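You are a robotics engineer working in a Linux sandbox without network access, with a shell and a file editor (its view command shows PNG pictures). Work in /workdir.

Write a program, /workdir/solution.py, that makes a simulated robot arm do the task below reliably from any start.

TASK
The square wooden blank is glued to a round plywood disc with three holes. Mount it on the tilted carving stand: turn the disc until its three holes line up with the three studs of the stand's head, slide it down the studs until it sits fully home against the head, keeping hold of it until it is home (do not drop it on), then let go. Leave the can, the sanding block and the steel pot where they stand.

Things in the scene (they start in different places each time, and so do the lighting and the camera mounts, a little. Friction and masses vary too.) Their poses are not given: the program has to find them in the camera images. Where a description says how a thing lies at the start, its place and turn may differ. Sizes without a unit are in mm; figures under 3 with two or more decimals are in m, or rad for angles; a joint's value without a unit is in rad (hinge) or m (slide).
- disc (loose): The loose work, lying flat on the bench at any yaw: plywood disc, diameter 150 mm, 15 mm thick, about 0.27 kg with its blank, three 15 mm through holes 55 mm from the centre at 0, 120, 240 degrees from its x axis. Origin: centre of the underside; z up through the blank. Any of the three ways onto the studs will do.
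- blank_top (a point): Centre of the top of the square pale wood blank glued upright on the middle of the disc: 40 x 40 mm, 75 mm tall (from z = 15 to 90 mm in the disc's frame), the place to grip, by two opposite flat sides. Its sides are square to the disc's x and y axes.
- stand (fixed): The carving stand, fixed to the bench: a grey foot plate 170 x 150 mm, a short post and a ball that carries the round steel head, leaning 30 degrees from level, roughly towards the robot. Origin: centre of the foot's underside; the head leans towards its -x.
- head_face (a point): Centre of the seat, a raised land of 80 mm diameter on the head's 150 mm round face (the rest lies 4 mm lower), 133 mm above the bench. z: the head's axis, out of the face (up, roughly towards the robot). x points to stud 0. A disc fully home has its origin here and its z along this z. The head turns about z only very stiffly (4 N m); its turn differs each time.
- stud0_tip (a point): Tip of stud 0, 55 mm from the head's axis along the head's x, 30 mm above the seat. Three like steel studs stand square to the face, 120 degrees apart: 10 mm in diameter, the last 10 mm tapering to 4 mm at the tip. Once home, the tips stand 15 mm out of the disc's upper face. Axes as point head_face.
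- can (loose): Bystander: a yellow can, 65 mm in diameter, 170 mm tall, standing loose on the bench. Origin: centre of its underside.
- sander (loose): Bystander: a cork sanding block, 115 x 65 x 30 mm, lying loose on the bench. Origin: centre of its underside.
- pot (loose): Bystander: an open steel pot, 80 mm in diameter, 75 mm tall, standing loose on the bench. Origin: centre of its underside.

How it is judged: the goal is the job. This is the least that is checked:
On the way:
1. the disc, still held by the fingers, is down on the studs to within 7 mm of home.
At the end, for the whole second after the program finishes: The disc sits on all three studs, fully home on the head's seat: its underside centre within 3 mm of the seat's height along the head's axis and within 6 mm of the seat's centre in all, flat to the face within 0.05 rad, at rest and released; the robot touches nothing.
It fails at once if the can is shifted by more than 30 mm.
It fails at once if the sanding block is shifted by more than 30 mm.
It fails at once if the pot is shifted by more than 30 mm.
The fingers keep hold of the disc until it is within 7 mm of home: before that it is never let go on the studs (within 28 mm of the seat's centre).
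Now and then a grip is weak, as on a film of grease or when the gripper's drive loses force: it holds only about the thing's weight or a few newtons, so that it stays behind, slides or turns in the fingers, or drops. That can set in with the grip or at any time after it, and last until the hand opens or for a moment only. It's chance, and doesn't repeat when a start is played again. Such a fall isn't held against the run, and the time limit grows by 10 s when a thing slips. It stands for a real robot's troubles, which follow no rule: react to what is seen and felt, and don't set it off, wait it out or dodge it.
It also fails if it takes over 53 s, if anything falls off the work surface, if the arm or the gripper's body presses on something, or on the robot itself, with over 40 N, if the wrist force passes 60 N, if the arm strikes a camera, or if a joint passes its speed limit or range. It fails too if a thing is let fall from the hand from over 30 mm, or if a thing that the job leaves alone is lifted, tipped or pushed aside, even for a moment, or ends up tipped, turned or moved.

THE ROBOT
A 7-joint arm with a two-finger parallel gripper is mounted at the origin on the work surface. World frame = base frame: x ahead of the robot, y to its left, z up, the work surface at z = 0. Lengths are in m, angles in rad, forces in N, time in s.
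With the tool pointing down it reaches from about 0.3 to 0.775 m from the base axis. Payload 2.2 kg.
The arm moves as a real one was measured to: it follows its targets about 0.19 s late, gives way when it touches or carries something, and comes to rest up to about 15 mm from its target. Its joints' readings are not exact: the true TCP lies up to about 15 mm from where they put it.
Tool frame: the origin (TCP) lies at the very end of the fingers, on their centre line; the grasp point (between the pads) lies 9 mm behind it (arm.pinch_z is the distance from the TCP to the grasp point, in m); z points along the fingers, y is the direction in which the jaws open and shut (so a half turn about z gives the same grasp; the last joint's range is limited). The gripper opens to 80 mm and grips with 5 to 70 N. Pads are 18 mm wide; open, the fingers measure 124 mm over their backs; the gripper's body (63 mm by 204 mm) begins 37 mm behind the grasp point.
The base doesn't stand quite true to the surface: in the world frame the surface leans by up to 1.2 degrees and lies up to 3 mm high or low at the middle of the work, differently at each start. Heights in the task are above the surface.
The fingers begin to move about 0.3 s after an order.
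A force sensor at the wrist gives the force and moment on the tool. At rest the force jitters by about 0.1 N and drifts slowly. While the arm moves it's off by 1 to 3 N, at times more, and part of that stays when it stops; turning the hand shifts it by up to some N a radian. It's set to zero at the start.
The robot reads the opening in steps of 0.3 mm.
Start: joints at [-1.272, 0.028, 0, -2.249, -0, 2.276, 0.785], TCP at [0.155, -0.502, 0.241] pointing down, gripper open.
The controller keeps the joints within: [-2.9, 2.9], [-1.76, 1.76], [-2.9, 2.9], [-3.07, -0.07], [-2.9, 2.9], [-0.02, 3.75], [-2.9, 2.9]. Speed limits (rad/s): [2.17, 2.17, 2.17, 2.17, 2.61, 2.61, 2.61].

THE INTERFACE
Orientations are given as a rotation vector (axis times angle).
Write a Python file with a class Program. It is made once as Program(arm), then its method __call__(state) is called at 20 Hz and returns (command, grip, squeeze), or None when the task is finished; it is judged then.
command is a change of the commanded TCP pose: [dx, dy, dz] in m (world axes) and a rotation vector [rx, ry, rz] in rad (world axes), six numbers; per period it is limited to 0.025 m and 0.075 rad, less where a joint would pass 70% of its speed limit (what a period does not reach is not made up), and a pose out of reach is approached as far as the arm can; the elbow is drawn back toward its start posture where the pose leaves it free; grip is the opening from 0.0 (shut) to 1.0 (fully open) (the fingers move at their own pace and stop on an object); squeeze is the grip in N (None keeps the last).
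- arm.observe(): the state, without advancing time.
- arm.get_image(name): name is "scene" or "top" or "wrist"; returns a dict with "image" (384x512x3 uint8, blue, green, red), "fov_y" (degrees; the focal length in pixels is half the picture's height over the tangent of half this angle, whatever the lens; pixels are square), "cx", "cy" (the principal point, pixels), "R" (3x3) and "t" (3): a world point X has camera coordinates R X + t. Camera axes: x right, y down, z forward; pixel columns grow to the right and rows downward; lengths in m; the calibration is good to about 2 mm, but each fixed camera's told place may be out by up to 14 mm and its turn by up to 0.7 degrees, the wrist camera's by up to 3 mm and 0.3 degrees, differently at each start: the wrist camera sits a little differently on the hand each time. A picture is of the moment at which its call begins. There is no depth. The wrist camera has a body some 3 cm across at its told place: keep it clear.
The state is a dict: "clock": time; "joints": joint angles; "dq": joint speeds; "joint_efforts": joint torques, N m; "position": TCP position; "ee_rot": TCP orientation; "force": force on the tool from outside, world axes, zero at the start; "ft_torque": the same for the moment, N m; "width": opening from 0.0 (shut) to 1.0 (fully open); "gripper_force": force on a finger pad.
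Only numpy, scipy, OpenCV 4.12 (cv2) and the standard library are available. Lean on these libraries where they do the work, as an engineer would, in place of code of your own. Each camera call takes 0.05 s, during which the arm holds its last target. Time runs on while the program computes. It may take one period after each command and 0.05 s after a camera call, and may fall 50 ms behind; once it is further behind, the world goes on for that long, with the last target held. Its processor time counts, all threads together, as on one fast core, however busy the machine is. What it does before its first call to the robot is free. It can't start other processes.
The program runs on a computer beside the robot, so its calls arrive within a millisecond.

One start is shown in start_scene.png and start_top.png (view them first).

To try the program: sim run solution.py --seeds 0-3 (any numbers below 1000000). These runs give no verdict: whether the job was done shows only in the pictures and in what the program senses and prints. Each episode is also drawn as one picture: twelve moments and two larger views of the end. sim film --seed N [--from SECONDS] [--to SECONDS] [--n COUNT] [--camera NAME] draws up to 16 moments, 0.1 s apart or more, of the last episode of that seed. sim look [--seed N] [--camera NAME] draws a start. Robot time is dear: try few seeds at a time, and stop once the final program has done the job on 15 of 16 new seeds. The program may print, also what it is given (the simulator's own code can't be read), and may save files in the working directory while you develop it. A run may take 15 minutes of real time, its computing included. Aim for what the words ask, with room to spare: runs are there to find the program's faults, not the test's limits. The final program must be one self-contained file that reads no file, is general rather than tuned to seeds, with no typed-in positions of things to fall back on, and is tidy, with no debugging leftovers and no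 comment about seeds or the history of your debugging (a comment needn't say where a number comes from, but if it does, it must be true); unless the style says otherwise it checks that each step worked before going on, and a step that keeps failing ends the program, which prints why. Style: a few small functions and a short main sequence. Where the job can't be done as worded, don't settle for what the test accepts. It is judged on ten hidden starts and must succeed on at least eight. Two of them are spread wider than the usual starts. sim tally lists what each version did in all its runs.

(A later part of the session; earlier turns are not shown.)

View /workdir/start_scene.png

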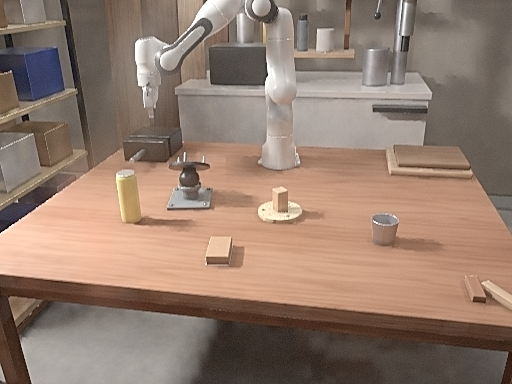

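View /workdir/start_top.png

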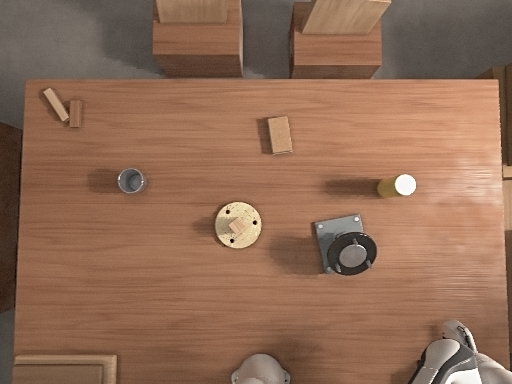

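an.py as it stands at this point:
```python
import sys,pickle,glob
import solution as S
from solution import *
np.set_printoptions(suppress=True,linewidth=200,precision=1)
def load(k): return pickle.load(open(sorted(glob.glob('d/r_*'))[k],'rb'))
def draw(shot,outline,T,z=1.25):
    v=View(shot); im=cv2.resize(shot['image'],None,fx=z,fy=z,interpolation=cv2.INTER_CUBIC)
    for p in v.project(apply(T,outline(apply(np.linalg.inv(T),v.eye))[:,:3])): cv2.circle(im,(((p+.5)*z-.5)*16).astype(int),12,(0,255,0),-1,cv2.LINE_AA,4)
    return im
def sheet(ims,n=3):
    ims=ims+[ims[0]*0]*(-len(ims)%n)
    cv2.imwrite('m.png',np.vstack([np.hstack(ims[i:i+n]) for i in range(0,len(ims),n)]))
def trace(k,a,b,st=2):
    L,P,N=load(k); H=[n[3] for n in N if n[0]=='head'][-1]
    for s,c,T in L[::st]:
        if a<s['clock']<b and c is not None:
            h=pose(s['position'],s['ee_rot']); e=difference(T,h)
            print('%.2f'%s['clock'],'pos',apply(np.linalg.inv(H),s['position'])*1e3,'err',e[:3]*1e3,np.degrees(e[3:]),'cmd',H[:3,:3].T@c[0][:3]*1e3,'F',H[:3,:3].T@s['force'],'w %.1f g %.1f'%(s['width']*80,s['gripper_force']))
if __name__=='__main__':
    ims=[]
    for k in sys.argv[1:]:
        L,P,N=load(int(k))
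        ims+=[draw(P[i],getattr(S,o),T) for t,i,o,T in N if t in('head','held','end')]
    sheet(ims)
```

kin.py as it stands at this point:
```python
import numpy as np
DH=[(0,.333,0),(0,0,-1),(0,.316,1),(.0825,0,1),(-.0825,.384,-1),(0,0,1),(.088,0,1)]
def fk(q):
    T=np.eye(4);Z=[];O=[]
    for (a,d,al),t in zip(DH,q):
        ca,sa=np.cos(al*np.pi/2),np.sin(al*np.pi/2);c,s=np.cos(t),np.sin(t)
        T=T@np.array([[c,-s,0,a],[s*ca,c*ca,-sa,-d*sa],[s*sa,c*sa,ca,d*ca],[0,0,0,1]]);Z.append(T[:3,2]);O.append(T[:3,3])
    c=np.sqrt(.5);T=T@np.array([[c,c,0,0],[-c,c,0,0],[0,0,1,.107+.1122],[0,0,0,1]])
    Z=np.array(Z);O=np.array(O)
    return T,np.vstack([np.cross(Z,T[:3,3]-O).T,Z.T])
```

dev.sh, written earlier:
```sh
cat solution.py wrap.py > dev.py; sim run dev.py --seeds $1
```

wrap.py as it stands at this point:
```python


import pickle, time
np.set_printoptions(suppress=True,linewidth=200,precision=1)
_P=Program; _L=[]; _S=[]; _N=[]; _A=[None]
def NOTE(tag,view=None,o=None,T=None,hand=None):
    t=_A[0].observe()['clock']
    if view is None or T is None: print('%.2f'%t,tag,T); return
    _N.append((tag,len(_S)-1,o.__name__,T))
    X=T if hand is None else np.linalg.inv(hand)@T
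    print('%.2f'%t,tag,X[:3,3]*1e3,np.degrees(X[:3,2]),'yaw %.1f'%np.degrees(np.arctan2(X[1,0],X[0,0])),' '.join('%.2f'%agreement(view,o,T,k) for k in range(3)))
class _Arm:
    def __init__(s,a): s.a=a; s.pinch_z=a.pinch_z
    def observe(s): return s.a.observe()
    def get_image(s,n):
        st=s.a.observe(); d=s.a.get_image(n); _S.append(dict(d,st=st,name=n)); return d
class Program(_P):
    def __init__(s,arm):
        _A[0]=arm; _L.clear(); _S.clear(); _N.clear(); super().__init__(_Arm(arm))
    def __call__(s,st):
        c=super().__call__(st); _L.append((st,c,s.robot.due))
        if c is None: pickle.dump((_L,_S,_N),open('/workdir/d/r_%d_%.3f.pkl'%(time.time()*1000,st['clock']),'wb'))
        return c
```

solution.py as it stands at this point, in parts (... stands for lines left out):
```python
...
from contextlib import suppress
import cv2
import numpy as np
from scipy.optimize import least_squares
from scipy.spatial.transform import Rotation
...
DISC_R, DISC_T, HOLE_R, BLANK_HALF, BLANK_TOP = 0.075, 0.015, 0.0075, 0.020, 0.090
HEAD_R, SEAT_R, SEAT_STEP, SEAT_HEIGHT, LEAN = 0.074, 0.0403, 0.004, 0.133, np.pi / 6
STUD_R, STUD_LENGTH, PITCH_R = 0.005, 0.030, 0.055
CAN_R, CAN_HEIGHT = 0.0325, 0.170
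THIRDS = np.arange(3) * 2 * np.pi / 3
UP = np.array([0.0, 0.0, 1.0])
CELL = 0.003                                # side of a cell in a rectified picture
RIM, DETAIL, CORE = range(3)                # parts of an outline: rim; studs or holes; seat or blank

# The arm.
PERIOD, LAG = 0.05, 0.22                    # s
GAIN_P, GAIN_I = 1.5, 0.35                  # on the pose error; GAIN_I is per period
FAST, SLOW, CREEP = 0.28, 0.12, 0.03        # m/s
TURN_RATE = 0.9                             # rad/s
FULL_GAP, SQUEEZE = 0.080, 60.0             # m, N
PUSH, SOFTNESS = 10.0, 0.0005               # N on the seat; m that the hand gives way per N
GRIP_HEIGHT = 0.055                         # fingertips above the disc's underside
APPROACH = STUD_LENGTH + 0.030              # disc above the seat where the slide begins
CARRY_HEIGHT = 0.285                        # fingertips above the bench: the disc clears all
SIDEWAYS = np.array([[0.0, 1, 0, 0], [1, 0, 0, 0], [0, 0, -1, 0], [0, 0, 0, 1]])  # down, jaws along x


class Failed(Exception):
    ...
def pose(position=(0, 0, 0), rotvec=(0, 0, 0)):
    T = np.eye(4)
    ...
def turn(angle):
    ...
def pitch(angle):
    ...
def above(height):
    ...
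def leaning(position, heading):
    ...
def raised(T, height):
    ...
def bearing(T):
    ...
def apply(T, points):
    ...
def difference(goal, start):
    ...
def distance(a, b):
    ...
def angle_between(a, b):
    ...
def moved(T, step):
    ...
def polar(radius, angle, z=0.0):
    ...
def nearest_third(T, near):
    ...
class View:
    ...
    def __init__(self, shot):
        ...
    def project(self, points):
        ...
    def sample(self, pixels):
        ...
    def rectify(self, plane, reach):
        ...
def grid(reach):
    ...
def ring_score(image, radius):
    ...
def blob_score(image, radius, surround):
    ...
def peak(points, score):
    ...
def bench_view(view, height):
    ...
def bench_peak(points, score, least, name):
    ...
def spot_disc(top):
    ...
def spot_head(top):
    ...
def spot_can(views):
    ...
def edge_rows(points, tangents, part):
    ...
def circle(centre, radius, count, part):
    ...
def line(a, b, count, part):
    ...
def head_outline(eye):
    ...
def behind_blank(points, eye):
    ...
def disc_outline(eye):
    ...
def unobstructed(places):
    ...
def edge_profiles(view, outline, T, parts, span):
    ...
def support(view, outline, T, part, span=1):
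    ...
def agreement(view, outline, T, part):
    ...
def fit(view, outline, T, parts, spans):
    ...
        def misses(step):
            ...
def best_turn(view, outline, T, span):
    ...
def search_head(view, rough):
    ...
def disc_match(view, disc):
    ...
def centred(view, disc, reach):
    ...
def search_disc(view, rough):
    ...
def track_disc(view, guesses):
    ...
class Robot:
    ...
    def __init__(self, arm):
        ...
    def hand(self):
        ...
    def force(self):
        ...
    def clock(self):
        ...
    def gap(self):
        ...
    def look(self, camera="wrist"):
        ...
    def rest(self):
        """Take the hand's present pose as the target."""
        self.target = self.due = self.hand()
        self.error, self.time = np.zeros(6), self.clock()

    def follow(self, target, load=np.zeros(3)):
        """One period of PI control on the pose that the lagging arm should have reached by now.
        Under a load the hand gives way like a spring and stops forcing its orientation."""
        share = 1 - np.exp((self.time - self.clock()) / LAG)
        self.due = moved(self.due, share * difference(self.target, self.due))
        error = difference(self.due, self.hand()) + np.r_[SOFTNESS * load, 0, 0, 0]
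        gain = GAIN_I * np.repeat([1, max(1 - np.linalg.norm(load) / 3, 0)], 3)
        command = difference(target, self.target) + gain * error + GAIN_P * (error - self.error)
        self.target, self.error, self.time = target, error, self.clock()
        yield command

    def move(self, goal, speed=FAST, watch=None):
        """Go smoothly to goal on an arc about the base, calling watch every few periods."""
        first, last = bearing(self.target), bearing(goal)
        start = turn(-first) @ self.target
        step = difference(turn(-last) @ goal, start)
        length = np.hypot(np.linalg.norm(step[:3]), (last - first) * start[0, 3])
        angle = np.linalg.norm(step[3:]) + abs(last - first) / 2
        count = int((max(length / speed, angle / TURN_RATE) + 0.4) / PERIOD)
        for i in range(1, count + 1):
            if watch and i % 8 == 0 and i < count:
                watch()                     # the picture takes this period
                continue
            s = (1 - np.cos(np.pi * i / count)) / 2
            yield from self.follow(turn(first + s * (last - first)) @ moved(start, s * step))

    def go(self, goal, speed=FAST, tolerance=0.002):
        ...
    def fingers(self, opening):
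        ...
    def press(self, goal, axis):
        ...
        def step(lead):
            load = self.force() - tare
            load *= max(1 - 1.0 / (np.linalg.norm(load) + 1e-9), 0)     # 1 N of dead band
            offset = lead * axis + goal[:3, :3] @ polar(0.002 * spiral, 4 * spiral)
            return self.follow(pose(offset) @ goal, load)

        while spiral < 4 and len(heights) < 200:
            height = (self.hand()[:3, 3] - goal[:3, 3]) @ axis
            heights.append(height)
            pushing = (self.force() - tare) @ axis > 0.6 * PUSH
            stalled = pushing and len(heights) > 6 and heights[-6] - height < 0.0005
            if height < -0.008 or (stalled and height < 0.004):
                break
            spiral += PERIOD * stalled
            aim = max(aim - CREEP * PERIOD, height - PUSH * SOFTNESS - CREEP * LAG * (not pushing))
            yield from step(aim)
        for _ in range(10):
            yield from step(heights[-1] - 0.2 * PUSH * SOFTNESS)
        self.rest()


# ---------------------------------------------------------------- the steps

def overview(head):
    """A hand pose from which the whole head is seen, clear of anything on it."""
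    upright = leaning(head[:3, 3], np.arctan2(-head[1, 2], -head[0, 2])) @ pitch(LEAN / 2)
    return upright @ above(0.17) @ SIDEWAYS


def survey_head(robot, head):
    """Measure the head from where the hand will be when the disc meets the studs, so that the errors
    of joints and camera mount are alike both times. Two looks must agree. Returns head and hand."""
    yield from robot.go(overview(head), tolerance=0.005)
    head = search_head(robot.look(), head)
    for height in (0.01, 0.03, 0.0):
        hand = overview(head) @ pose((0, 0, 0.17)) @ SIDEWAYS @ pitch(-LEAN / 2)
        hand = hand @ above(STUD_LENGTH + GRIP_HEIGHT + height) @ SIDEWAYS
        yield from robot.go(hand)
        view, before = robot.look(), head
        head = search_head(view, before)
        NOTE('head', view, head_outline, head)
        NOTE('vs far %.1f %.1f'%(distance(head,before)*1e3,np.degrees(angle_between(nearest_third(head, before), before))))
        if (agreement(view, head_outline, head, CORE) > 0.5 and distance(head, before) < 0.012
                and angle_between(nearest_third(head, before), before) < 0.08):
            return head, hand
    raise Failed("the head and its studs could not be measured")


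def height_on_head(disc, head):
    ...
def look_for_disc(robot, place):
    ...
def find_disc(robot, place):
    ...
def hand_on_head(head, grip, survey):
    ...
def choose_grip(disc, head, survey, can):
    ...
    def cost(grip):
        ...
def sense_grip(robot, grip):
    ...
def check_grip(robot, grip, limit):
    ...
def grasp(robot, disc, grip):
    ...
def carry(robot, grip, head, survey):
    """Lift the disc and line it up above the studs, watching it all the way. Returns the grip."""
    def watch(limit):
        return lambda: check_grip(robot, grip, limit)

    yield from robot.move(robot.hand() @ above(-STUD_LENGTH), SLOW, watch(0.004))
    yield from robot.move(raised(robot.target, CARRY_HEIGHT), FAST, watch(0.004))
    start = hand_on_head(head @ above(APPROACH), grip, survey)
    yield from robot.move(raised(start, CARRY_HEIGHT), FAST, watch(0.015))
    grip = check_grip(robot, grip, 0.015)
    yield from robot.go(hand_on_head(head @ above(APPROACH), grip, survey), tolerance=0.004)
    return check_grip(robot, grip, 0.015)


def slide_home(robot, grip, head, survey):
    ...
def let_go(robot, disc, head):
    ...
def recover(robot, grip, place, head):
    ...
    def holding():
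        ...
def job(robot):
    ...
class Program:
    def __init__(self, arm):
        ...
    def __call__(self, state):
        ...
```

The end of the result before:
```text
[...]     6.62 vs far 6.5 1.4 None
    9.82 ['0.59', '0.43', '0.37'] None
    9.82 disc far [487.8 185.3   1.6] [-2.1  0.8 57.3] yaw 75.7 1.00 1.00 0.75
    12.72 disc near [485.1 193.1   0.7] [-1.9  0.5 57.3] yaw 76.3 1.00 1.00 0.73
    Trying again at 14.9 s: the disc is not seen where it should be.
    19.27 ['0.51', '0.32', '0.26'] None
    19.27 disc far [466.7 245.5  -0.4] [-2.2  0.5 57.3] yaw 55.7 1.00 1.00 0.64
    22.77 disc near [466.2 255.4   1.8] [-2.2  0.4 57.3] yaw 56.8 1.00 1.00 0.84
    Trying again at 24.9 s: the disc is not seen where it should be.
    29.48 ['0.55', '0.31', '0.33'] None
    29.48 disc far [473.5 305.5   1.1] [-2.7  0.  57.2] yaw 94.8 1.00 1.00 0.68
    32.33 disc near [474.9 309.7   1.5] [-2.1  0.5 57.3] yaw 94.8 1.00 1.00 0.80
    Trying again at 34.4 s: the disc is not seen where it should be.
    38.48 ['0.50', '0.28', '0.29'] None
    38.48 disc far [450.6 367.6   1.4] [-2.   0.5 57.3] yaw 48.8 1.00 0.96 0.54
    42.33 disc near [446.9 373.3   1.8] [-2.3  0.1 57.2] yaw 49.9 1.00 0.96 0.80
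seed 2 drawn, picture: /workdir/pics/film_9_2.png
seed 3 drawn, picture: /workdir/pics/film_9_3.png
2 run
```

```bash
cd /workdir; ls d; sim film --seed 2 --from 13.6 --to 15.1 --n 12
```

```text
p1_1799223842697.pkl
p1_1799223842829.pkl
p1_1799223842975.pkl
r_1799224061962_29.217.pkl
r_1799224063814_30.950.pkl
start_1799223715362.pkl
start_1799223715467.pkl
picture: /workdir/pics/part_0_2.png
```

View /workdir/pics/part_0_2.png

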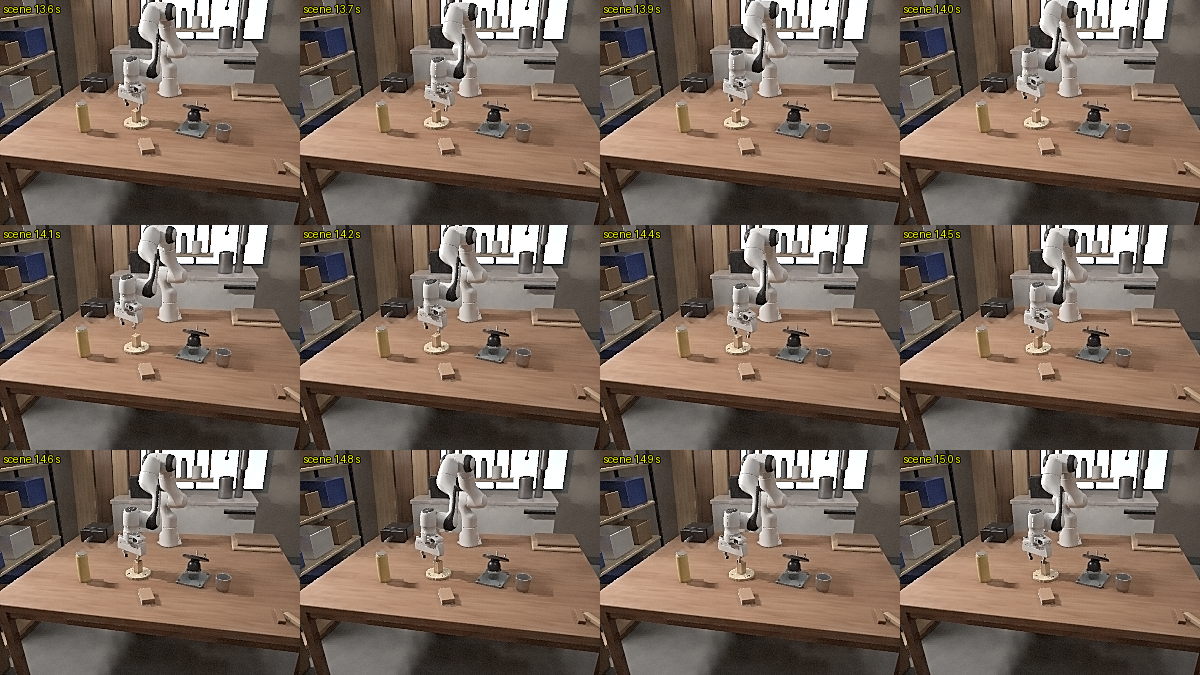

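```bash
cd /workdir; cat > id2.py <<'E'
from an import *
from kin import fk
np.set_printoptions(precision=4)
q0=np.array([-1.272,.028,0,-2.249,0,2.276,.785])
logs=[[(s,c) for s,c in pickle.load(open(f,'rb'))[0][:-1]] for f in sorted(glob.glob('d/p1_*'))]
logs+=[[(s,c[0]) for s,c,_ in pickle.load(open(f,'rb'))[0][:-1] if s['clock']<17] for f in sorted(glob.glob('d/r_*'))[:2]]
def qds(L,rate):
    qd=q0.copy();C=fk(qd)[0];out=[]
    for s,c in L:
        C=moved(C,c)
        for k in range(2):
            T,J=fk(qd);P=np.linalg.pinv(J); qd=qd+P@difference(C,T)+(k==0)*rate*(np.eye(7)-P@J)@(q0-qd)
        out.append(qd)
    return np.array(out)
best=[]
for rate in (.005,.01,.015,.02,.025,.03,.04,.05):
    e=np.vstack([qds(L,rate)[:-4]-np.array([s['joints'] for s,c in L])[4:] for L in logs]); print(rate,e.std(0)); best.append((e[:,2].std(),rate))
rate=min(best)[1]
dt=.005;N=3300;tt=np.arange(N)*dt
QD=[];Q=[];TS=[]
for L in logs:
    t=np.array([s['clock'] for s,c in L]);qd=qds(L,rate)
    QD.append(np.vstack([q0,qd])[np.searchsorted(t,tt,'right')]);Q.append(np.array([s['joints'] for s,c in L])[t<16]);TS.append(t[t<16])
QD=np.array(QD)
def sim(X):
    tau,m,fr,b,dl=X.reshape(5,7)
    U=np.stack([np.stack([np.interp(tt-dl[j],tt,QD[k,:,j]) for j in range(7)],1) for k in range(len(logs))],1)
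    q=np.tile(q0,(len(logs),1));v=0*q;out=[]
    for u in U:
        v=v+dt*(u-q+b)/m;v=np.sign(v)*np.maximum(abs(v)-dt*fr/m,0)/(1+dt*tau/m);q=q+dt*v;out.append(q)
    out=np.array(out)
    return np.vstack([out[np.round(TS[k]/dt).astype(int),k]-Q[k] for k in range(len(logs))])
x0=np.repeat([.14,.006,.015,0.0001,.06],7)
n=len(sim(x0)); sp=np.tile(np.tile(np.eye(7),(1,5)),(n,1))
r=least_squares(lambda x:sim(x).ravel(),x0,jac_sparsity=sp,bounds=(np.repeat([0,.0003,0,-1,0],7),np.inf),x_scale=np.repeat([.1,.005,.01,.01,.05],7),loss='soft_l1',f_scale=.003,max_nfev=60,diff_step=None)
print(rate);print(r.x.reshape(5,7));print(sim(r.x).std(0));np.save('arm.npy',r.x)
E
time python3 id2.py
```

```text
0.005 [0.263  0.0567 0.2601 0.0264 0.231  0.0384 0.1733]
0.01 [0.2444 0.0543 0.239  0.0263 0.2271 0.0406 0.1688]
0.015 [0.2419 0.0553 0.2353 0.0264 0.2283 0.0425 0.1687]
0.02 [0.244  0.0567 0.2368 0.0265 0.2301 0.0438 0.1695]
0.025 [0.2474 0.0579 0.24   0.0266 0.2317 0.0448 0.1703]
0.03 [0.2511 0.0589 0.2435 0.0267 0.233  0.0456 0.1709]
0.04 [0.2583 0.0604 0.2507 0.0268 0.2347 0.0469 0.1719]
0.05 [0.2657 0.0616 0.2582 0.027  0.236  0.0479 0.1726]
0.015
[[ 1.7862  0.2723  0.001   0.1833  0.0234  0.1241  0.1014]
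 [ 0.0017  0.0024  0.0016  0.0079  0.0003  0.0104  0.0003]
 [ 0.062   0.0323  0.0013  0.0181  0.1805  0.0241  0.1373]
 [ 0.5431 -0.004  -0.4702  0.0038  0.0649  0.0075 -0.057 ]
 [ 0.0063  0.0168  0.      0.0926  0.0011  0.0763  0.    ]]
[0.1508 0.0342 0.2402 0.0134 0.1637 0.0305 0.1084]

real	0m17.129s
user	0m33.367s
sys	0m0.101s
```

```bash
cd /workdir; sed -i 's/(np.eye(7)-P@J)@(q0-qd)/(np.eye(7)-P@J)@((q0-qd)*[0,0,1,0,0,0,0])/; s/for rate in (.005.*):/for rate in (.02,.04,.06,.08,.1,.125,.15,.2,.3):/' id2.py; time python3 id2.py
```

```text
0.02 [0.0686 0.0275 0.0665 0.0248 0.0522 0.0294 0.0566]
0.04 [0.0338 0.0267 0.0317 0.0244 0.0273 0.0291 0.0439]
0.06 [0.0592 0.0268 0.0577 0.0243 0.0356 0.0292 0.0467]
0.08 [0.0801 0.027  0.0787 0.0242 0.0458 0.0293 0.0513]
0.1 [0.0947 0.0271 0.0935 0.0242 0.054  0.0295 0.0555]
0.125 [0.1073 0.0273 0.1063 0.0241 0.0619 0.0297 0.0598]
0.15 [0.116  0.0274 0.1154 0.0241 0.0679 0.0299 0.0633]
0.2 [0.1272 0.0275 0.1271 0.0241 0.0764 0.0301 0.0684]
0.3 [0.1382 0.0276 0.1388 0.0242 0.0859 0.0305 0.0743]
0.04
[[ 0.2065  0.1423  0.1373  0.1671  0.1712  0.202   0.2174]
 [ 0.001   0.0024  0.0547  0.0076  0.0013  0.0223  0.0195]
 [ 0.0093  0.0165  0.0165  0.016   0.0168  0.0262  0.0225]
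 [ 0.003   0.007   0.0029  0.0084 -0.0033  0.002   0.0016]
 [ 0.0233  0.1412  0.      0.11    0.059   0.      0.    ]]
[0.0295 0.0065 0.0294 0.0107 0.0162 0.0156 0.029 ]

real	0m14.013s
user	0m25.174s
sys	0m0.080s
```

```bash
cd /workdir; cat > sur.py <<'E'
from an import *
from kin import fk
class Sur:
    def __init__(s,q,fs=1,seed=0,dl=24):
        s.q=q.copy();s.qd=q.copy();s.v=np.zeros(7);s.C=fk(q)[0]; r=np.random.default_rng(seed)
        s.fr=np.array([.011,.0165,.012,.016,.019,.026,.022])*fs*r.uniform(.85,1.15,7); s.tau=np.array([.15,.14,.14,.167,.12,.12,.14]); s.m=np.array([.004,.003,.004,.007,.002,.004,.003])
        s.b=r.normal(0,.004,7); s.buf=[q.copy()]*dl
    def step(s,c):
        s.C=moved(s.C,c)
        for k in range(2):
            T,J=fk(s.qd);P=np.linalg.pinv(J); s.qd=s.qd+P@difference(s.C,T)+(k==0)*.04*(np.eye(7)-P@J)@(-s.qd*[0,0,1,0,0,0,0])
        for i in range(10):
            s.buf.append(s.qd);qd=s.buf.pop(0)
            v=(s.v+.005*(qd-s.q+s.b)/s.m); v=np.sign(v)*np.maximum(abs(v)-.005*s.fr/s.m,0); s.v=v/(1+.005*s.tau/s.m); s.q=s.q+.005*s.v
    def hand(s): return fk(s.q)[0]
FR=np.array([.011,.0165,.012,.016,.019,.026,.022])
for (ki,kp,ff,eps) in [(.15,0,0,1),(.15,.5,0,1),(.2,.6,0,1),(.25,.7,0,1),(.12,.4,.7,.01),(.12,.4,.7,.03),(.12,.4,.9,.02),(.08,.3,.8,.02)]:
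    R=[]
    for k in (0,1):
      L,P,N=load(k); H=[n[3] for n in N if n[0]=='head'][-1]
      s=[l[0] for l in L if l[0]['clock']>(20.1,23.1)[k]][0]
      for fs in(.7,1,1.3):
        a=Sur(s['joints'],fs,k+int(fs*10)); T0=a.hand(); G=T0.copy(); G[:3,3]=apply(H,np.array([0,0,.115]))
        st=difference(G,T0); Ts=[moved(T0,st*u) for u in (1-np.cos(np.linspace(0,np.pi,14)))/2]+[G]*8
        Ts+=[moved(G,np.r_[-H[:3,2]*.0015*i,0,0,0]) for i in range(41)]; Ts+=[Ts[-1]]*40
        ex=T0;pe=np.zeros(6);prev=T0;lat=[];hist=[T0]*3;pu=np.zeros(6)
        for T in Ts:
            ex=moved(ex,.3*difference(hist[-3],ex)); hist.append(T)
            e=difference(ex,a.hand()); J=fk(a.q)[1]
            u=kp*e+J@(ff*FR*np.tanh(np.linalg.pinv(J)@(difference(T,prev)/.05+2*e)/eps))
            a.step(difference(T,prev)+ki*e+u-pu); pu=u; prev=T
            lat.append(np.linalg.norm(apply(np.linalg.inv(H),apply(a.hand(),np.array([0,0,.055])))[:2]-apply(np.linalg.inv(H),apply(G,np.array([0,0,.055])))[:2]))
        lat=np.array(lat)*1e3; R.append([lat[20:30].max(),lat[30:42].max(),lat[44:52].max(),lat[52:66].max(),lat[66:85].max(),lat[85:].max()])
    print(ki,kp,ff,eps,np.array(R).max(0),np.array(R).mean(0))
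E
python3 sur.py
```

```text
0.15 0 0 1 [ 9.6 18.4 17.2  5.8  1.7  1. ] [ 5.6 13.1  8.1  4.1  0.8  0.6]
0.15 0.5 0 1 [ 5.1 14.6  7.5  0.5  1.2  1.4] [ 3.3 10.6  3.1  0.4  1.1  1.3]
0.2 0.6 0 1 [ 4.5 15.   2.1  0.9  1.1  1.3] [3.6 9.8 1.5 0.6 1.  1.2]
0.25 0.7 0 1 [ 6.  11.   3.8  1.7  1.2  1.4] [4.7 7.  2.4 1.1 1.  1.1]
0.12 0.4 0.7 0.01 [ 7.4 10.2  3.1  0.9  4.   3.6] [5.9 6.2 1.7 0.7 3.4 2.6]
0.12 0.4 0.7 0.03 [ 5.3 11.1  4.8  1.2  2.3  0.8] [4.3 7.4 2.3 0.8 2.2 0.8]
0.12 0.4 0.9 0.02 [5.2 9.1 2.3 1.  3.2 1.6] [4.8 5.7 1.3 0.8 2.9 1.4]
0.08 0.3 0.8 0.02 [7.  9.5 6.  2.8 2.7 1.4] [4.9 5.8 3.  1.5 2.5 1.3]
```

```bash
cd /workdir; cat > ed.py <<'E'
s=open('solution.py').read()
def rep(a,b):
    global s
    assert a in s,a
    s=s.replace(a,b)
def between(a,b,new):
    global s
    i=s.index(a);j=s.index(b,i);s=s[:i]+new+s[j:]
def save(): open('solution.py','w').write(s)
E
python3 - <<'E'
from ed import *
rep('PERIOD, LAG = 0.05, 0.22                    # s','PERIOD, LAG = 0.05, 0.13                    # s; the arm is taken as two such lags in a row')
rep('GAIN_P, GAIN_I = 1.5, 0.35  ','GAIN_P, GAIN_I = 0.5, 0.18  ')
rep('self.target = self.due = self.hand()','self.target = self.halfway = self.due = self.hand()')
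rep('''        self.due = moved(self.due, share * difference(self.target, self.due))
''','''        self.halfway = moved(self.halfway, share * difference(self.target, self.halfway))
        self.due = moved(self.due, share * difference(self.halfway, self.due))
''')
rep('''        for i in range(1, count + 1):
''','''        tare = self.force()
        for i in range(1, count + 1):
            if np.linalg.norm(self.force() - tare) > BUMP:
                raise Failed("the hand has run into something")
''')
rep('''GRIP_HEIGHT = 0.055 ''','''BUMP = 20.0                                 # N that stop a free move
GRIP_HEIGHT = 0.055 ''')
rep('''            aim = max(aim - CREEP * PERIOD, height - PUSH * SOFTNESS - CREEP * LAG * (not pushing))
''','''            off_line = height > STUD_LENGTH and np.linalg.norm(np.cross(self.error[:3], axis)) > 0.002
            aim -= CREEP * PERIOD * (0.3 if off_line else 1)
            aim = max(aim, height - PUSH * SOFTNESS - 2 * CREEP * LAG * (not pushing))
''')
save()
E
python3 - <<'E'
s=open('/workdir/wrap.py').read()
s=s.replace("if c is None: pickle","if c is None or np.linalg.norm(st['force'])>45 or st['clock']>52.9 and len(_L)%40==0: pickle")
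open('/workdir/wrap.py','w').write(s)
E
sh dev.sh 2;  python3 -c "
from an import *
trace(-1,11,40,3)"
```

```text
seed 2: ran (28.06 s, 0.26 s of it while the program computed)
  peaks (forces smoothed over 0.04 s; joint_speed as a share of its limit): {'wrist_N': 8.29, 'joint_speed': 0.7}
  printed:
    6.46 head [529.3 224.3 140.2] [-28.6   7.   49.1] yaw 5.5 0.99 0.85 1.00
    6.46 vs far 5.6 0.4 None
    8.91 ['0.37', '0.61', '0.41'] None
    8.91 disc far [ 532.4 -131.9    3.5] [-0.9  0.7 57.3] yaw 63.4 1.00 1.00 0.92
    12.41 disc near [ 534.7 -124.2    1.5] [-0.6  0.3 57.3] yaw 63.7 1.00 1.00 0.69
    14.31 disc near [ 534.9 -122.4    0.9] [-0.4  0.1 57.3] yaw 64.0 1.00 0.98 0.60
    15.26 held [ 0.7  0.5 55.8] [  0.   -0.1 -57.3] yaw 89.9 1.00 0.90 0.78
    15.66 held [ 0.7  0.5 55.8] [ -0.   -0.1 -57.3] yaw 89.9 1.00 0.95 0.75
    16.31 held [ 0.6  0.5 55.9] [  0.2  -0.1 -57.3] yaw 90.0 1.00 0.93 0.72
    16.71 held [ 0.6  0.4 56. ] [  0.1  -0.2 -57.3] yaw 90.0 1.00 0.98 0.81
    17.41 held [ 0.1  0.3 56.3] [  1.4  -0.1 -57.3] yaw 90.0 1.00 0.93 0.59
    17.81 held [ 0.2  0.3 56.5] [  0.7  -0.1 -57.3] yaw 90.1 1.00 0.90 0.58
    18.21 held [ 0.1  0.4 56.1] [  1.   -0.1 -57.3] yaw 90.1 1.00 0.95 0.64
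    18.61 held [-0.1  0.4 56.2] [  1.1  -0.1 -57.3] yaw 90.1 1.00 0.93 0.67
    19.01 held [ 0.4  0.6 56. ] [  0.1  -0.3 -57.3] yaw 90.1 0.95 0.90 0.58
    19.41 held [ 0.5  0.6 56.6] [ -0.3  -1.  -57.3] yaw 90.1 0.93 0.97 0.68
    19.86 held [ 0.6  0.6 56.8] [ -0.5  -1.1 -57.3] yaw 90.2 0.95 0.95 0.71
    21.36 held [ 0.5  0.6 56.8] [ -0.5  -1.1 -57.3] yaw 90.1 0.95 0.90 0.71
    24.71 held [ 0.2  0.5 56. ] [  0.1  -0.9 -57.3] yaw 90.1 0.95 0.88 0.61
    24.71 ('home', array([1.3, 1.2, 0. ])) None
    26.76 end [528.5 225.3 139.9] [-28.6   7.5  49.1] yaw 5.6 0.99 0.92 0.59
    26.76 ('end', array([[   0.8,    9.3, 1000. ],
           [  -0.8,    1. ,    0.3]])) None
    The disc is home on the stand.
seed 2 drawn, picture: /workdir/pics/film_10_2.png
1 run
11.01 pos [  -9.4 -355.9   -9.8] err [-0.3  0.  -3.4] [-0.   0.   0.5] cmd [-4.3  1.2 -7.5] F [-0.1 -0.6  0.8] w 80.0 g 0.0
11.16 pos [ -13.4 -354.6  -16.9] err [-0.2 -0.3 -6.9] [0.1 0.4 0.7] cmd [-4.2  1.1 -7.6] F [0.3 0.1 1.4] w 80.0 g 0.0
11.31 pos [ -25.7 -351.   -35.6] err [ 1.3 -0.8 -1.1] [0.1 0.3 0.5] cmd [-0.3 -0.  -1.8] F [-0.6 -0.5  1. ] w 80.0 g 0.0
11.46 pos [ -39.8 -347.   -57.2] err [ 3.  -1.1 10.2] [ 0.  -0.2  0.2] cmd [ 2.5 -0.8  2.7] F [-0.8  0.2 -0.4] w 80.0 g 0.0
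11.61 pos [ -45.5 -345.8  -65.9] err [ 3.6 -0.9 12.5] [-0.1 -0.6  0.1] cmd [ 1.2 -0.3  1.2] F [-1.7  0.6 -0.8] w 80.0 g 0.0
11.76 pos [ -37.2 -348.4  -64.1] err [-2.6  0.7  2.8] [ 0.1  0.2 -0. ] cmd [-2.   0.6 -0.2] F [0.3 0.3 0.3] w 80.0 g 0.0
11.91 pos [ -32.  -350.   -61.7] err [-5.9  1.5 -3.7] [ 0.3  0.8 -0. ] cmd [-1.7  0.5 -0.5] F [0.1 0.  0.6] w 80.0 g 0.0
12.06 pos [ -33.  -349.7  -61.7] err [-5.   1.2 -3.7] [ 0.3  0.7 -0. ] cmd [-0.7  0.2 -0.1] F [-0.4 -0.2  0.2] w 80.0 g 0.0
12.21 pos [ -36.6 -348.6  -62.1] err [-2.1  0.5 -1.6] [ 0.2  0.4 -0. ] cmd [ 0.1 -0.  -0. ] F [-0.3 -0.3 -0.1] w 80.0 g 0.0
12.36 pos [ -38.8 -347.9  -62.4] err [-0.3  0.1 -0.3] [ 0.1  0.2 -0.1] cmd [-0.   0.1 -0.4] F [-0.5  0.1  0.3] w 80.0 g 0.0
12.56 pos [ -38.9 -347.9  -62.4] err [-0.2  0.2 -1. ] [ 0.1  0.2 -0.1] cmd [-1.6  0.9 -3.1] F [-0.4 -0.1  0.3] w 80.0 g 0.0
12.71 pos [ -39.8 -347.6  -62.9] err [ 0.7  0.5 -4.3] [ 0.1  0.1 -0. ] cmd [-2.5  1.6 -5.6] F [ 0.2 -0.5  0.9] w 80.0 g 0.0
12.86 pos [ -46.1 -345.6  -67.8] err [ 4.2  0.5 -5.6] [-0.  -0.6 -0. ] cmd [-1.5  1.5 -6.3] F [-0.2  0.3  1.1] w 80.0 g 0.0
13.01 pos [ -54.7 -341.3  -80.6] err [ 6.  -0.1 -2.4] [-0.1 -0.8 -0.1] cmd [-0.8  0.9 -4.1] F [-0.3  0.1  0.3] w 80.0 g 0.0
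13.16 pos [ -63.1 -336.4  -97.6] err [ 5.5 -0.8  3.6] [-0.  -0.4 -0.2] cmd [ 0.6  0.1 -1.1] F [-0.5 -0.  -0. ] w 80.0 g 0.0
13.31 pos [ -67.7 -333.5 -110.7] err [ 3.6 -0.5  6.6] [-0.  -0.5 -0.3] cmd [ 0.9 -0.2  1.1] F [-0.9  0.6 -0.3] w 80.0 g 0.0
13.46 pos [ -65.9 -333.7 -115.9] err [-0.1  0.9  3.8] [ 0.  -0.3 -0.3] cmd [-0.6  0.4  0.3] F [-0.6 -0.4  0. ] w 80.0 g 0.0
13.61 pos [ -62.6 -334.6 -115.9] err [-2.9  1.9 -0.8] [ 0.1 -0.  -0.3] cmd [-1.   0.5 -0.2] F [-0.4 -0.3  0.3] w 80.0 g 0.0
13.76 pos [ -62.4 -334.4 -115.9] err [-3.   1.7 -2.1] [ 0.1  0.  -0.3] cmd [-0.7  0.3 -0.1] F [-0.6 -0.1  0. ] w 80.0 g 0.0
13.91 pos [ -62.5 -334.  -115.9] err [-2.8  1.4 -2.5] [ 0.1 -0.  -0.3] cmd [-0.6  0.3 -0.1] F [-0.4 -0.   0.2] w 80.0 g 0.0
14.06 pos [ -64.  -333.5 -116. ] err [-1.6  1.  -1.7] [ 0.1 -0.1 -0.3] cmd [-0.1  0.2 -0.1] F [-0.4 -0.2  0.1] w 80.0 g 0.0
14.21 pos [ -65.6 -333.  -116.3] err [-0.3  0.7 -0.7] [ 0.1 -0.1 -0.3] cmd [ 0.1  0.1 -0. ] F [-0.6 -0.1  0.1] w 80.0 g 0.0
14.41 pos [ -66.3 -332.8 -116.4] err [ 0.2  0.6 -0.2] [ 0.1 -0.  -0.3] cmd [0. 0. 0.] F [-0.2 -0.   0.1] w 80.0 g 0.0
14.56 pos [ -66.2 -332.8 -116.4] err [ 0.2  0.6 -0.2] [ 0.1 -0.  -0.3] cmd [0. 0. 0.] F [-0.3 -0.1 -0.1] w 80.0 g 0.0
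14.71 pos [ -66.2 -332.8 -116.4] err [ 0.2  0.6 -0.3] [ 0.  -0.  -0.3] cmd [0. 0. 0.] F [-0.3  0.2  0.1] w 73.9 g 0.0
14.86 pos [ -66.2 -332.8 -116.4] err [ 0.2  0.6 -0.3] [ 0.  -0.  -0.3] cmd [0. 0. 0.] F [-0.5  0.2  0.3] w 59.3 g 0.0
15.01 pos [ -66.2 -332.8 -116.4] err [ 0.1  0.6 -0.3] [ 0.  -0.  -0.3] cmd [0. 0. 0.] F [-0.3  0.1  0.1] w 44.5 g 0.0
15.16 pos [ -66.  -332.4 -116.4] err [-0.   0.2 -0.3] [ 0.   0.  -0.3] cmd [0. 0. 0.] F [-0.4  0.4  0.4] w 39.5 g 60.0
15.36 pos [ -66.  -332.4 -116.4] err [-0.  -0.   0.2] [-0. -0. -0.] cmd [ 1.1 -0.3  1.9] F [-0.4  0.2  0.4] w 39.5 g 60.0
15.51 pos [ -66.  -332.4 -116.4] err [-0.   0.   2.7] [0. 0. 0.] cmd [ 2.2 -0.6  4. ] F [-0.4  0.4  0.4] w 39.5 g 60.0
15.71 pos [ -64.9 -332.7 -115.7] err [-0.7  0.2  9.9] [0.  0.1 0. ] cmd [ 2.3 -0.7  4.7] F [-2.2  0.6 -2.9] w 39.5 g 60.0
15.86 pos [ -58.7 -334.6 -110.6] err [-3.7  1.  10.1] [0.2 0.7 0. ] cmd [-0.2  0.1  2.1] F [-2.1  0.6 -2.8] w 39.5 g 60.0
16.01 pos [ -50.8 -337.1  -98.5] err [-4.6  1.3  1.9] [0.2 0.6 0. ] cmd [ 1.2 -0.3  3.7] F [-1.7 -0.1 -2.3] w 39.5 g 60.0
16.16 pos [ -46.7 -338.4  -87.5] err [-2.6  0.9 -0.7] [0.1 0.3 0.1] cmd [ 5.  -1.4  8.7] F [-2.4  0.5 -2.6] w 39.5 g 60.0
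16.36 pos [ -40.1 -340.3  -70.1] err [0.3 0.2 6. ] [-0.  -0.3  0.1] cmd [ 7.8 -2.3 13. ] F [-2.1  0.5 -3. ] w 39.5 g 60.0
16.51 pos [ -26.5 -344.5  -45.5] err [0.8 0.2 8.3] [-0.  -0.4  0.1] cmd [ 7.7 -2.2 12.9] F [-2.9  0.  -3.9] w 39.5 g 60.0
16.66 pos [  -2.2 -351.8   -5.5] err [-0.4  0.5 11.7] [ 0.  -0.3  0.2] cmd [ 7.3 -2.2 14. ] F [-2.1  0.5 -3.5] w 39.5 g 60.0
16.86 pos [  27.1 -360.    47.4] err [  0.6  -0.3 -15.8] [0.2 0.6 0.3] cmd [ 1.3 -0.5  0.9] F [-1.4 -0.2 -1.1] w 39.5 g 60.0
17.01 pos [  35.3 -362.2   69.1] err [  4.3  -1.4 -11.9] [0.2 0.5 0.3] cmd [ 0.7  0.  -1.5] F [-1.3  0.4 -1.4] w 39.5 g 60.0
17.16 pos [  36.9 -362.6   72.7] err [ 4.9 -1.1 -0.7] [0.1 0.3 0.3] cmd [2.2 1.7 1.3] F [-2.1  0.4 -2.1] w 39.5 g 60.0
17.31 pos [  36.6 -361.3   71. ] err [4.8 0.6 8. ] [-0.  -0.1 -0.2] cmd [2.7 3.8 2. ] F [-2.5  0.3 -2.8] w 39.5 g 60.0
17.51 pos [  44.3 -353.8   72.7] err [0.5 1.7 7.3] [-0.2 -0.4 -0.8] cmd [1.  6.1 1.4] F [-2.2 -0.3 -2.9] w 39.5 g 60.0
17.66 pos [  51.  -340.2   75. ] err [-2.4  0.1  4.8] [-0.3 -1.1 -0.4] cmd [0.5 6.7 1.3] F [-3.1 -0.3 -2.4] w 39.5 g 60.0
17.86 pos [  63.  -313.7   78.4] err [-8.5 -4.1  0.2] [-0.2 -0.4 -0. ] cmd [-1.1  7.4  1.6] F [-1.3  1.2 -1.8] w 39.5 g 60.0
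18.01 pos [  64.4 -292.5   81. ] err [-6.9 -3.3  0.5] [-0.2 -0.1  0. ] cmd [-0.1  9.1  1.9] F [-2.  -0.6 -2.2] w 39.5 g 60.0
18.16 pos [  62.6 -265.4   84.8] err [-3.   5.2  2.1] [-0.5 -0.9 -1.1] cmd [ 1.2 18.8  3.3] F [-1.6 -0.1 -3.3] w 39.5 g 60.0
18.36 pos [  61.1 -229.2   93.3] err [ 1.5 -3.9  1. ] [-0.6 -0.4 -0.1] cmd [-0.3 10.4  1.7] F [-2.   0.  -2.3] w 39.5 g 60.0
18.51 pos [  62.3 -203.6   99.1] err [ 0.4  0.4 -0.9] [-0.  -0.3 -0. ] cmd [-1.4 10.7  2.2] F [-1.7  1.  -3.5] w 39.5 g 60.0
18.71 pos [  59.  -162.3  106.7] err [ 0.7 -1.   0.4] [ 0.3 -0.4 -0.3] cmd [-1.2  8.9  2.7] F [-2.3  1.7 -2.4] w 39.5 g 60.0
18.86 pos [  54.9 -136.4  112.8] err [0.5 2.5 0.9] [ 0.4 -0.8 -0.6] cmd [-1.9  9.4  2.8] F [-1.8  0.9 -3.1] w 39.5 g 60.0
19.06 pos [ 48.6 -99.9 123.8] err [ 0.8  2.  -0. ] [ 0.3 -0.5 -0.2] cmd [-1.7  6.5  2. ] F [-2.6  1.7 -2.2] w 39.5 g 60.0
19.21 pos [ 42.2 -76.3 132. ] err [ 2.   2.  -0.4] [ 0.4 -0.7 -0.5] cmd [-1.5  6.   1.7] F [-2.1  0.8 -2.1] w 39.5 g 60.0
19.36 pos [ 36.2 -55.5 139.3] err [-0.6  8.5 -0.6] [ 0.8 -1.1 -1.4] cmd [-2.7  8.4  2.9] F [-2.6  1.2 -2.9] w 39.5 g 60.0
19.56 pos [ 29.7 -34.6 146.1] err [ 1.5  2.5 -0.2] [ 0.2 -0.3 -0.2] cmd [-0.8  2.9  1. ] F [-2.2  0.9 -3. ] w 39.5 g 60.0
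19.71 pos [ 26.2 -23.2 149.5] err [0.6 2.7 0.3] [-0.  -0.1 -0.1] cmd [-0.2  1.2  0.5] F [-2.3  0.6 -2.5] w 39.5 g 60.0
19.91 pos [ 23.8 -15.9 151.6] err [-0.8  4.3  0.7] [-0.2  0.1 -0.2] cmd [-1.5  1.5 -1.9] F [-2.6  1.1 -2.8] w 39.5 g 60.0
20.06 pos [ 23.5 -14.7 152.1] err [-1.7  5.7 -2.4] [-0.1  0.3 -0.3] cmd [-3.8  2.4 -5.9] F [-2.   0.8 -2.7] w 39.5 g 60.0
20.21 pos [ 20.3 -12.8 149.7] err [-0.7  5.6 -7.7] [ 0.2  0.9 -0.3] cmd [-3.3  2.1 -6.2] F [-1.4  1.  -1.8] w 39.5 g 60.0
20.36 pos [  8.8  -8.3 136.9] err [ 2.8  4.4 -3.5] [0.7 0.7 0. ] cmd [ 0.9  0.6 -0.7] F [-2.5  0.6 -2.4] w 39.5 g 60.0
20.51 pos [ -4.5  -4.2 120.4] err [6.  3.8 7.7] [ 0.7 -0.5  0.3] cmd [2.9 0.1 2. ] F [-3.9  1.3 -3.5] w 39.5 g 60.0
20.66 pos [ -5.4  -2.1 113.8] err [3.5 2.8 8.9] [ 0.3 -1.1  0.3] cmd [0.3 0.1 0.9] F [-2.6  1.1 -3.4] w 39.5 g 60.0
20.81 pos [  3.5  -0.6 116.9] err [-2.6  0.2 -0.2] [-0.1 -0.3  0.1] cmd [-2.  -0.2 -0.7] F [-1.9  0.8 -2.3] w 39.5 g 60.0
20.96 pos [  6.2   1.5 119. ] err [-3.9 -2.3 -3.9] [-0.2  0.2 -0.1] cmd [-1.  -0.6 -0.6] F [-2.   0.6 -2.8] w 39.5 g 60.0
21.11 pos [  5.    2.3 119.2] err [-2.7 -3.1 -3.8] [-0.2  0.3 -0.2] cmd [-0.5 -0.4 -0.4] F [-2.   1.4 -2.4] w 39.5 g 60.0
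21.26 pos [  2.4   0.9 117.9] err [-1.1 -1.3 -1.7] [-0.1  0.1 -0.1] cmd [0.1 0.1 0.1] F [-2.4  1.2 -2.5] w 39.5 g 60.0
21.46 pos [  0.8  -0.8 116.7] err [-0.2  0.7 -0.4] [0. 0. 0.] cmd [ 0.   0.2 -1.6] F [-2.2  0.7 -2.8] w 39.5 g 60.0
21.61 pos [  0.7  -0.8 116.5] err [ 0.8  0.5 -1.8] [0.1 0.1 0. ] cmd [ 0.   0.1 -2.1] F [-2.2  0.9 -2.5] w 39.5 g 60.0
21.76 pos [ -0.9  -1.5 113.5] err [ 2.2  1.4 -1.3] [0.3 0.2 0.1] cmd [ 0.6  0.5 -1.8] F [-1.9  0.8 -2.4] w 39.5 g 60.0
21.91 pos [ -3.4  -3.  107.9] err [3.4 3.3 1.4] [ 0.5 -0.1  0.3] cmd [ 1.   0.8 -0.1] F [-2.2  0.3 -2.6] w 39.5 g 60.0
22.06 pos [ -2.8  -2.6 103.8] err [2.1 3.  2.4] [ 0.4 -0.3  0.3] cmd [ 0.3  0.2 -0.1] F [-2.   0.4 -3.3] w 39.5 g 60.0
22.21 pos [  0.2  -0.5 102.5] err [-0.   0.6  0.6] [ 0.1 -0.1  0.1] cmd [-0.4 -0.2 -1.6] F [-1.7  1.  -2.4] w 39.5 g 60.0
22.36 pos [  1.5   0.6 101.9] err [-0.2 -0.8 -1.4] [0.1 0.1 0. ] cmd [-0.2 -0.2 -2. ] F [-1.9  0.9 -2.3] w 39.5 g 60.0
22.51 pos [ 0.6  0.1 99. ] err [ 0.8 -0.3 -1.5] [0.1 0.1 0. ] cmd [ 0.2  0.1 -1.8] F [-2.2  0.7 -2.3] w 39.5 g 60.0
22.66 pos [-0.5 -0.9 93.8] err [ 1.1  1.  -0. ] [0.1 0.  0. ] cmd [ 0.3  0.3 -1.3] F [-2.3  0.6 -2.6] w 39.5 g 60.0
22.81 pos [-0.3 -1.  88.3] err [0.3 1.2 0.8] [ 0.  -0.1  0. ] cmd [ 0.   0.1 -1.2] F [-2.2  0.7 -2.7] w 39.5 g 60.0
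22.96 pos [ 0.6 -0.1 83.9] err [-0.4  0.2  0.5] [-0.  -0.1  0. ] cmd [-0.1 -0.2 -1.4] F [-2.6  1.1 -2.6] w 39.5 g 60.0
23.11 pos [ 0.9  0.7 80.1] err [-0.3 -0.7 -0. ] [-0.  0. -0.] cmd [-0.1 -0.2 -1.6] F [-2.3  0.5 -2.3] w 39.5 g 60.0
23.26 pos [ 0.6  0.4 75.9] err [ 0.1 -0.4 -0.2] [ 0.  0. -0.] cmd [ 0.   0.  -1.6] F [-2.3  0.9 -2.5] w 39.5 g 60.0
23.41 pos [ 0.4 -0.2 71.3] err [ 0.2  0.2 -0.1] [0. 0. 0.] cmd [ 0.   0.1 -1.5] F [-2.1  1.  -2.6] w 39.5 g 60.0
23.56 pos [ 0.4 -0.4 66.7] err [ 0.1  0.4 -0.1] [ 0. -0.  0.] cmd [-0.   0.1 -1.5] F [-1.9  0.5 -2.6] w 39.5 g 60.0
23.71 pos [ 0.6 -0.  62.3] err [ 0.   0.  -0.1] [-0.  0.  0.] cmd [-0.  -0.1 -1.5] F [-2.2  0.8 -2.5] w 39.5 g 60.0
23.86 pos [ 0.6  0.3 57.8] err [ 0.1 -0.3 -0.1] [-0.  0. -0.] cmd [-0.  -0.1 -1.5] F [-1.8  0.6 -2.3] w 39.5 g 60.0
24.01 pos [ 1.1  1.1 56.3] err [ 0.7 -1.4 -2.2] [-0.1  0.2 -0.1] cmd [-0.2 -0.4 -2.1] F [-2.4  0.5  0.5] w 39.5 g 60.0
24.16 pos [ 1.1  1.1 56.2] err [ 2.3 -1.8 -5. ] [-0.1  0.3 -0.1] cmd [-0.4 -0.3  9.2] F [-3.5  0.4  3.9] w 39.5 g 60.0
24.31 pos [ 1.3  1.3 56.1] err [ 1.6 -1.9 -4.1] [-0.1  0.5 -0.1] cmd [ 0.  -0.4 -0.4] F [-2.8 -0.3  3. ] w 39.5 g 60.0
24.46 pos [ 1.2  1.3 56.1] err [ 0.7 -1.7 -2.5] [-0.   0.5 -0.1] cmd [-0.2 -0.3  0.4] F [-3.2 -0.3  5.2] w 39.5 g 60.0
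24.61 pos [ 1.3  1.4 56.1] err [ 0.2 -1.6 -1.6] [ 0.   0.5 -0.2] cmd [-0.3 -0.3  0.3] F [-3.7 -0.2  4.5] w 39.5 g 60.0
24.81 pos [ 1.4  1.4 56.1] err [-0.1 -0.  -0. ] [-0.  0. -0.] cmd [0. 0. 0.] F [-3.6  0.2  3.9] w 39.5 g 60.0
24.96 pos [ 1.5  1.4 56.1] err [-0.2 -0.1 -0.1] [ 0.   0.1 -0. ] cmd [0. 0. 0.] F [-3.5  0.3  3.5] w 39.5 g 60.0
25.11 pos [ 2.   0.7 55.8] err [-0.7  0.7 -0.2] [-0.   0.1  0. ] cmd [0. 0. 0.] F [-1.1  1.   0.5] w 45.5 g 0.3
25.26 pos [ 3.1 -1.6 55. ] err [-2.1  2.9 -0.4] [-0.1  0.2  0.2] cmd [0. 0. 0.] F [-0.4  0.2 -0.1] w 59.8 g 0.0
25.41 pos [ 3.6 -2.6 54.7] err [-2.7  3.9 -0.5] [-0.1  0.2  0.3] cmd [0. 0. 0.] F [-0.8  0.4  0.1] w 74.9 g 0.0
25.56 pos [ 3.6 -2.4 54.7] err [-2.6  3.7 -0.5] [-0.1  0.2  0.3] cmd [0. 0. 0.] F [-0.6  0.   0.3] w 79.7 g 0.0
25.71 pos [ 3.5 -2.1 54.8] err [0. 0. 0.] [0. 0. 0.] cmd [0.  0.  0.5] F [-0.6  0.2  0.3] w 80.0 g 0.0
25.86 pos [ 3.6 -2.1 54.8] err [-0.4  0.1  0.6] [ 0.  0. -0.] cmd [0.  0.1 3.4] F [-0.5  0.1  0. ] w 80.0 g 0.0
26.01 pos [ 4.  -1.1 56. ] err [-2.2 -0.5  3. ] [-0.1  0.1 -0. ] cmd [-0.2 -0.4  5.9] F [-0.7  0.1 -0.3] w 80.0 g 0.0
26.16 pos [ 7.6  2.7 63.5] err [-5.9 -4.3  2.9] [-0.8  0.3 -0. ] cmd [-1.5 -1.5  5.9] F [-0.9  0.3 -0.6] w 80.0 g 0.0
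26.31 pos [10.5  4.  77.8] err [-7.1 -5.9 -0.3] [-1.1  0.4 -0.3] cmd [-1.4 -0.8  3.7] F [-0.8  0.2 -0.2] w 80.0 g 0.0
26.46 pos [ 8.8  0.5 94.6] err [-3.3 -2.8 -3.9] [-0.4  0.4 -0.1] cmd [-0.4  0.2  0.2] F [-0.3 -0.1  0.1] w 80.0 g 0.0
26.61 pos [  4.8  -1.8 107.7] err [ 2.3 -0.7 -5.8] [-0.1  0.4 -0.1] cmd [ 0.5  0.3 -1.6] F [-0.4  0.5  0.6] w 80.0 g 0.0
```

```bash
cd /workdir; python3 - <<'E'
from ed import *
rep('angle / TURN_RATE) + 0.4)','angle / TURN_RATE) + 0.55)')
rep('0.28, 0.12, 0.03 ','0.30, 0.10, 0.03 ')
between('def overview','def survey_head','''def unturned(head):
    """The head's pose with x pointing up the slope."""
    return leaning(head[:3, 3], np.arctan2(-head[1, 2], -head[0, 2]))


def overview(head):
    """A hand pose from which the whole head is seen, clear of anything on it."""
    return unturned(head) @ pitch(LEAN / 2) @ above(0.17) @ SIDEWAYS


''')
between('        hand = overview(head) @ pose','        yield from robot.go(hand)','''        hand = unturned(head) @ above(STUD_LENGTH + GRIP_HEIGHT + height) @ SIDEWAYS
''')
rep('grip, survey), tolerance=0.004)','grip, survey), SLOW, 0.004)')
save()
s=open('wrap.py').read()
s=s.replace("    print('%.2f'%t,tag,X","""    if tag=='held':
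        prev=_H[-1] if _H else None; _H.append(X)
        if prev is not None and distance(prev,X)<.0015 and angle_between(prev,X)<.035 and disc_match(view,T)>.85: return
    print('%.2f'%t,tag,X""").replace("_A=[None]","_A=[None]; _H=[]").replace("_L.clear();","_L.clear(); _H.clear();")
open('wrap.py','w').write(s)
E
sh dev.sh 29-32
```

```text
seed 29: ran (28.37 s, 0.28 s of it while the program computed)
  peaks (forces smoothed over 0.04 s; joint_speed as a share of its limit): {'wrist_N': 26.41, 'joint_speed': 0.43}
  printed:
    6.12 head [405.3 139.3 136.1] [-28.7   5.1  49.3] yaw -43.1 1.00 0.83 1.00
    6.12 vs far 8.1 0.6 None
    8.68 ['0.39', '0.33', '0.51'] None
    8.68 disc far [ 504.4 -226.6   13.1] [ 0.   1.7 57.3] yaw -134.8 1.00 0.98 0.70
    13.18 disc near [ 505.1 -219.    10.8] [-0.2  2.1 57.3] yaw -134.7 1.00 0.90 0.60
    15.03 disc near [ 505.8 -216.8   10.5] [-0.3  2.3 57.2] yaw -134.9 1.00 0.97 0.23
    15.97 held [-1.   0.4 55.1] [ -0.2  -0.1 -57.3] yaw 89.8 1.00 0.90 0.48
    24.82 ('home', array([-0.3,  0.5,  0.2])) None
    27.07 end [402.8 138.9 134.9] [-28.6   5.7  49.3] yaw -43.3 0.96 0.96 0.36
    27.07 ('end', array([[  -4.6,    8. , 1000. ],
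           [  -1.8,   -2. ,    0.2]])) None
    The disc is home on the stand.
seed 30: ran (28.52 s, 0.28 s of it while the program computed)
  peaks (forces smoothed over 0.04 s; joint_speed as a share of its limit): {'wrist_N': 42.6, 'joint_speed': 0.6}
  printed:
    5.97 head [435.7  75.9 131.7] [-29.5  -2.2  49.1] yaw 18.3 0.99 0.89 1.00
    5.97 vs far 8.2 1.3 None
    8.12 ['0.33', '0.55', '0.28'] None
    8.12 disc far [654.7 -62.3   5.1] [-0.8  2.3 57.2] yaw 135.9 1.00 0.95 0.67
    12.82 disc near [653.6 -54.2   4.1] [-1.3  2.1 57.2] yaw 135.9 1.00 0.95 0.81
    14.62 disc near [653.5 -51.8   3.8] [-1.7  2.3 57.2] yaw 135.9 1.00 0.97 0.62
    15.57 held [-2.1  0.  55.4] [  0.    0.1 -57.3] yaw -179.9 1.00 1.00 0.67
    24.98 ('home', array([-0.4, -0.8,  0.2])) None
    27.23 end [432.4  75.  129.8] [-29.4  -1.6  49.2] yaw -101.8 1.00 0.97 0.65
    27.23 ('end', array([[  4.9,   9.4, 999.9],
           [ -3.9,   0.2,   0.1]])) None
    The disc is home on the stand.
seed 31: ran (30.22 s, 0.27 s of it while the program computed)
  peaks (forces smoothed over 0.04 s; joint_speed as a share of its limit): {'wrist_N': 6.08, 'joint_speed': 0.58}
  printed:
    5.87 head [ 562.8 -155.   138.3] [-30.2   1.1  48.7] yaw -27.7 1.00 0.79 1.00
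    5.87 vs far 6.1 1.1 None
    7.97 ['0.59', '0.36', '0.36'] None
    7.97 disc far [598.4  19.1   7.6] [-1.8  0.7 57.3] yaw -56.2 1.00 1.00 0.84
    13.12 disc near [592.8  21.2   5.9] [-1.5  0.9 57.3] yaw -55.2 1.00 0.94 0.73
    14.97 disc near [592.7  23.6   5.6] [-1.6  0.6 57.3] yaw -54.9 1.00 0.95 0.68
    15.92 held [-2.6  2.2 55.2] [  0.5   0.1 -57.3] yaw 0.2 1.00 0.95 0.47
    19.87 held [-2.4  2.2 56.5] [ -1.1   0.3 -57.3] yaw 0.1 1.00 1.00 0.53
    26.67 held [-5.2  2.5 53.8] [  3.9  -1.8 -57.1] yaw 0.7 1.00 0.90 0.65
    26.67 ('home', array([ 1.9, -0.2,  1.4])) None
    28.92 end [ 560.9 -156.6  137.4] [-29.6   1.3  49. ] yaw 94.4 0.97 0.80 0.48
    28.92 ('end', array([[  8.9,   7.3, 999.9],
           [ -1.3,  -2.3,   0.2]])) None
    The disc is home on the stand.
seed 32: ran (25.81 s, 0.26 s of it while the program computed)
  peaks (forces smoothed over 0.04 s; joint_speed as a share of its limit): {'wrist_N': 7.78, 'joint_speed': 0.46}
  printed:
    5.86 head [ 537.9 -244.5  139.5] [-29.1   4.3  49.2] yaw -12.0 1.00 0.83 1.00
    5.86 vs far 5.3 1.0 None
    8.66 ['0.55', '0.35', '0.39'] None
    8.66 disc far [421.3 117.9   6. ] [-2.3  0.4 57.2] yaw 12.5 1.00 1.00 0.75
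    11.16 disc near [419.2 123.4   3.9] [-1.5  0.7 57.3] yaw 12.2 1.00 1.00 0.77
    13.26 disc near [418.6 125.    3.7] [-1.3  0.5 57.3] yaw 12.2 1.00 1.00 0.50
    14.21 held [ 2.5 -0.5 54.7] [ -0.8   0.1 -57.3] yaw 90.3 1.00 1.00 0.47
    22.26 ('home', array([ 1.7, -0.5, -0.2])) None
    24.51 end [ 536.3 -244.6  138.2] [-28.1   5.2  49.6] yaw -12.3 0.93 0.93 0.49
    24.51 ('end', array([[ 15.7,  18.7, 999.7],
           [ -2. ,  -0.4,  -0.3]])) None
    The disc is home on the stand.
seed 29 drawn, picture: /workdir/pics/film_14_29.png
seed 30 drawn, picture: /workdir/pics/film_14_30.png
seed 31 drawn, picture: /workdir/pics/film_14_31.png
seed 32 drawn, picture: /workdir/pics/film_14_32.png
4 run
```

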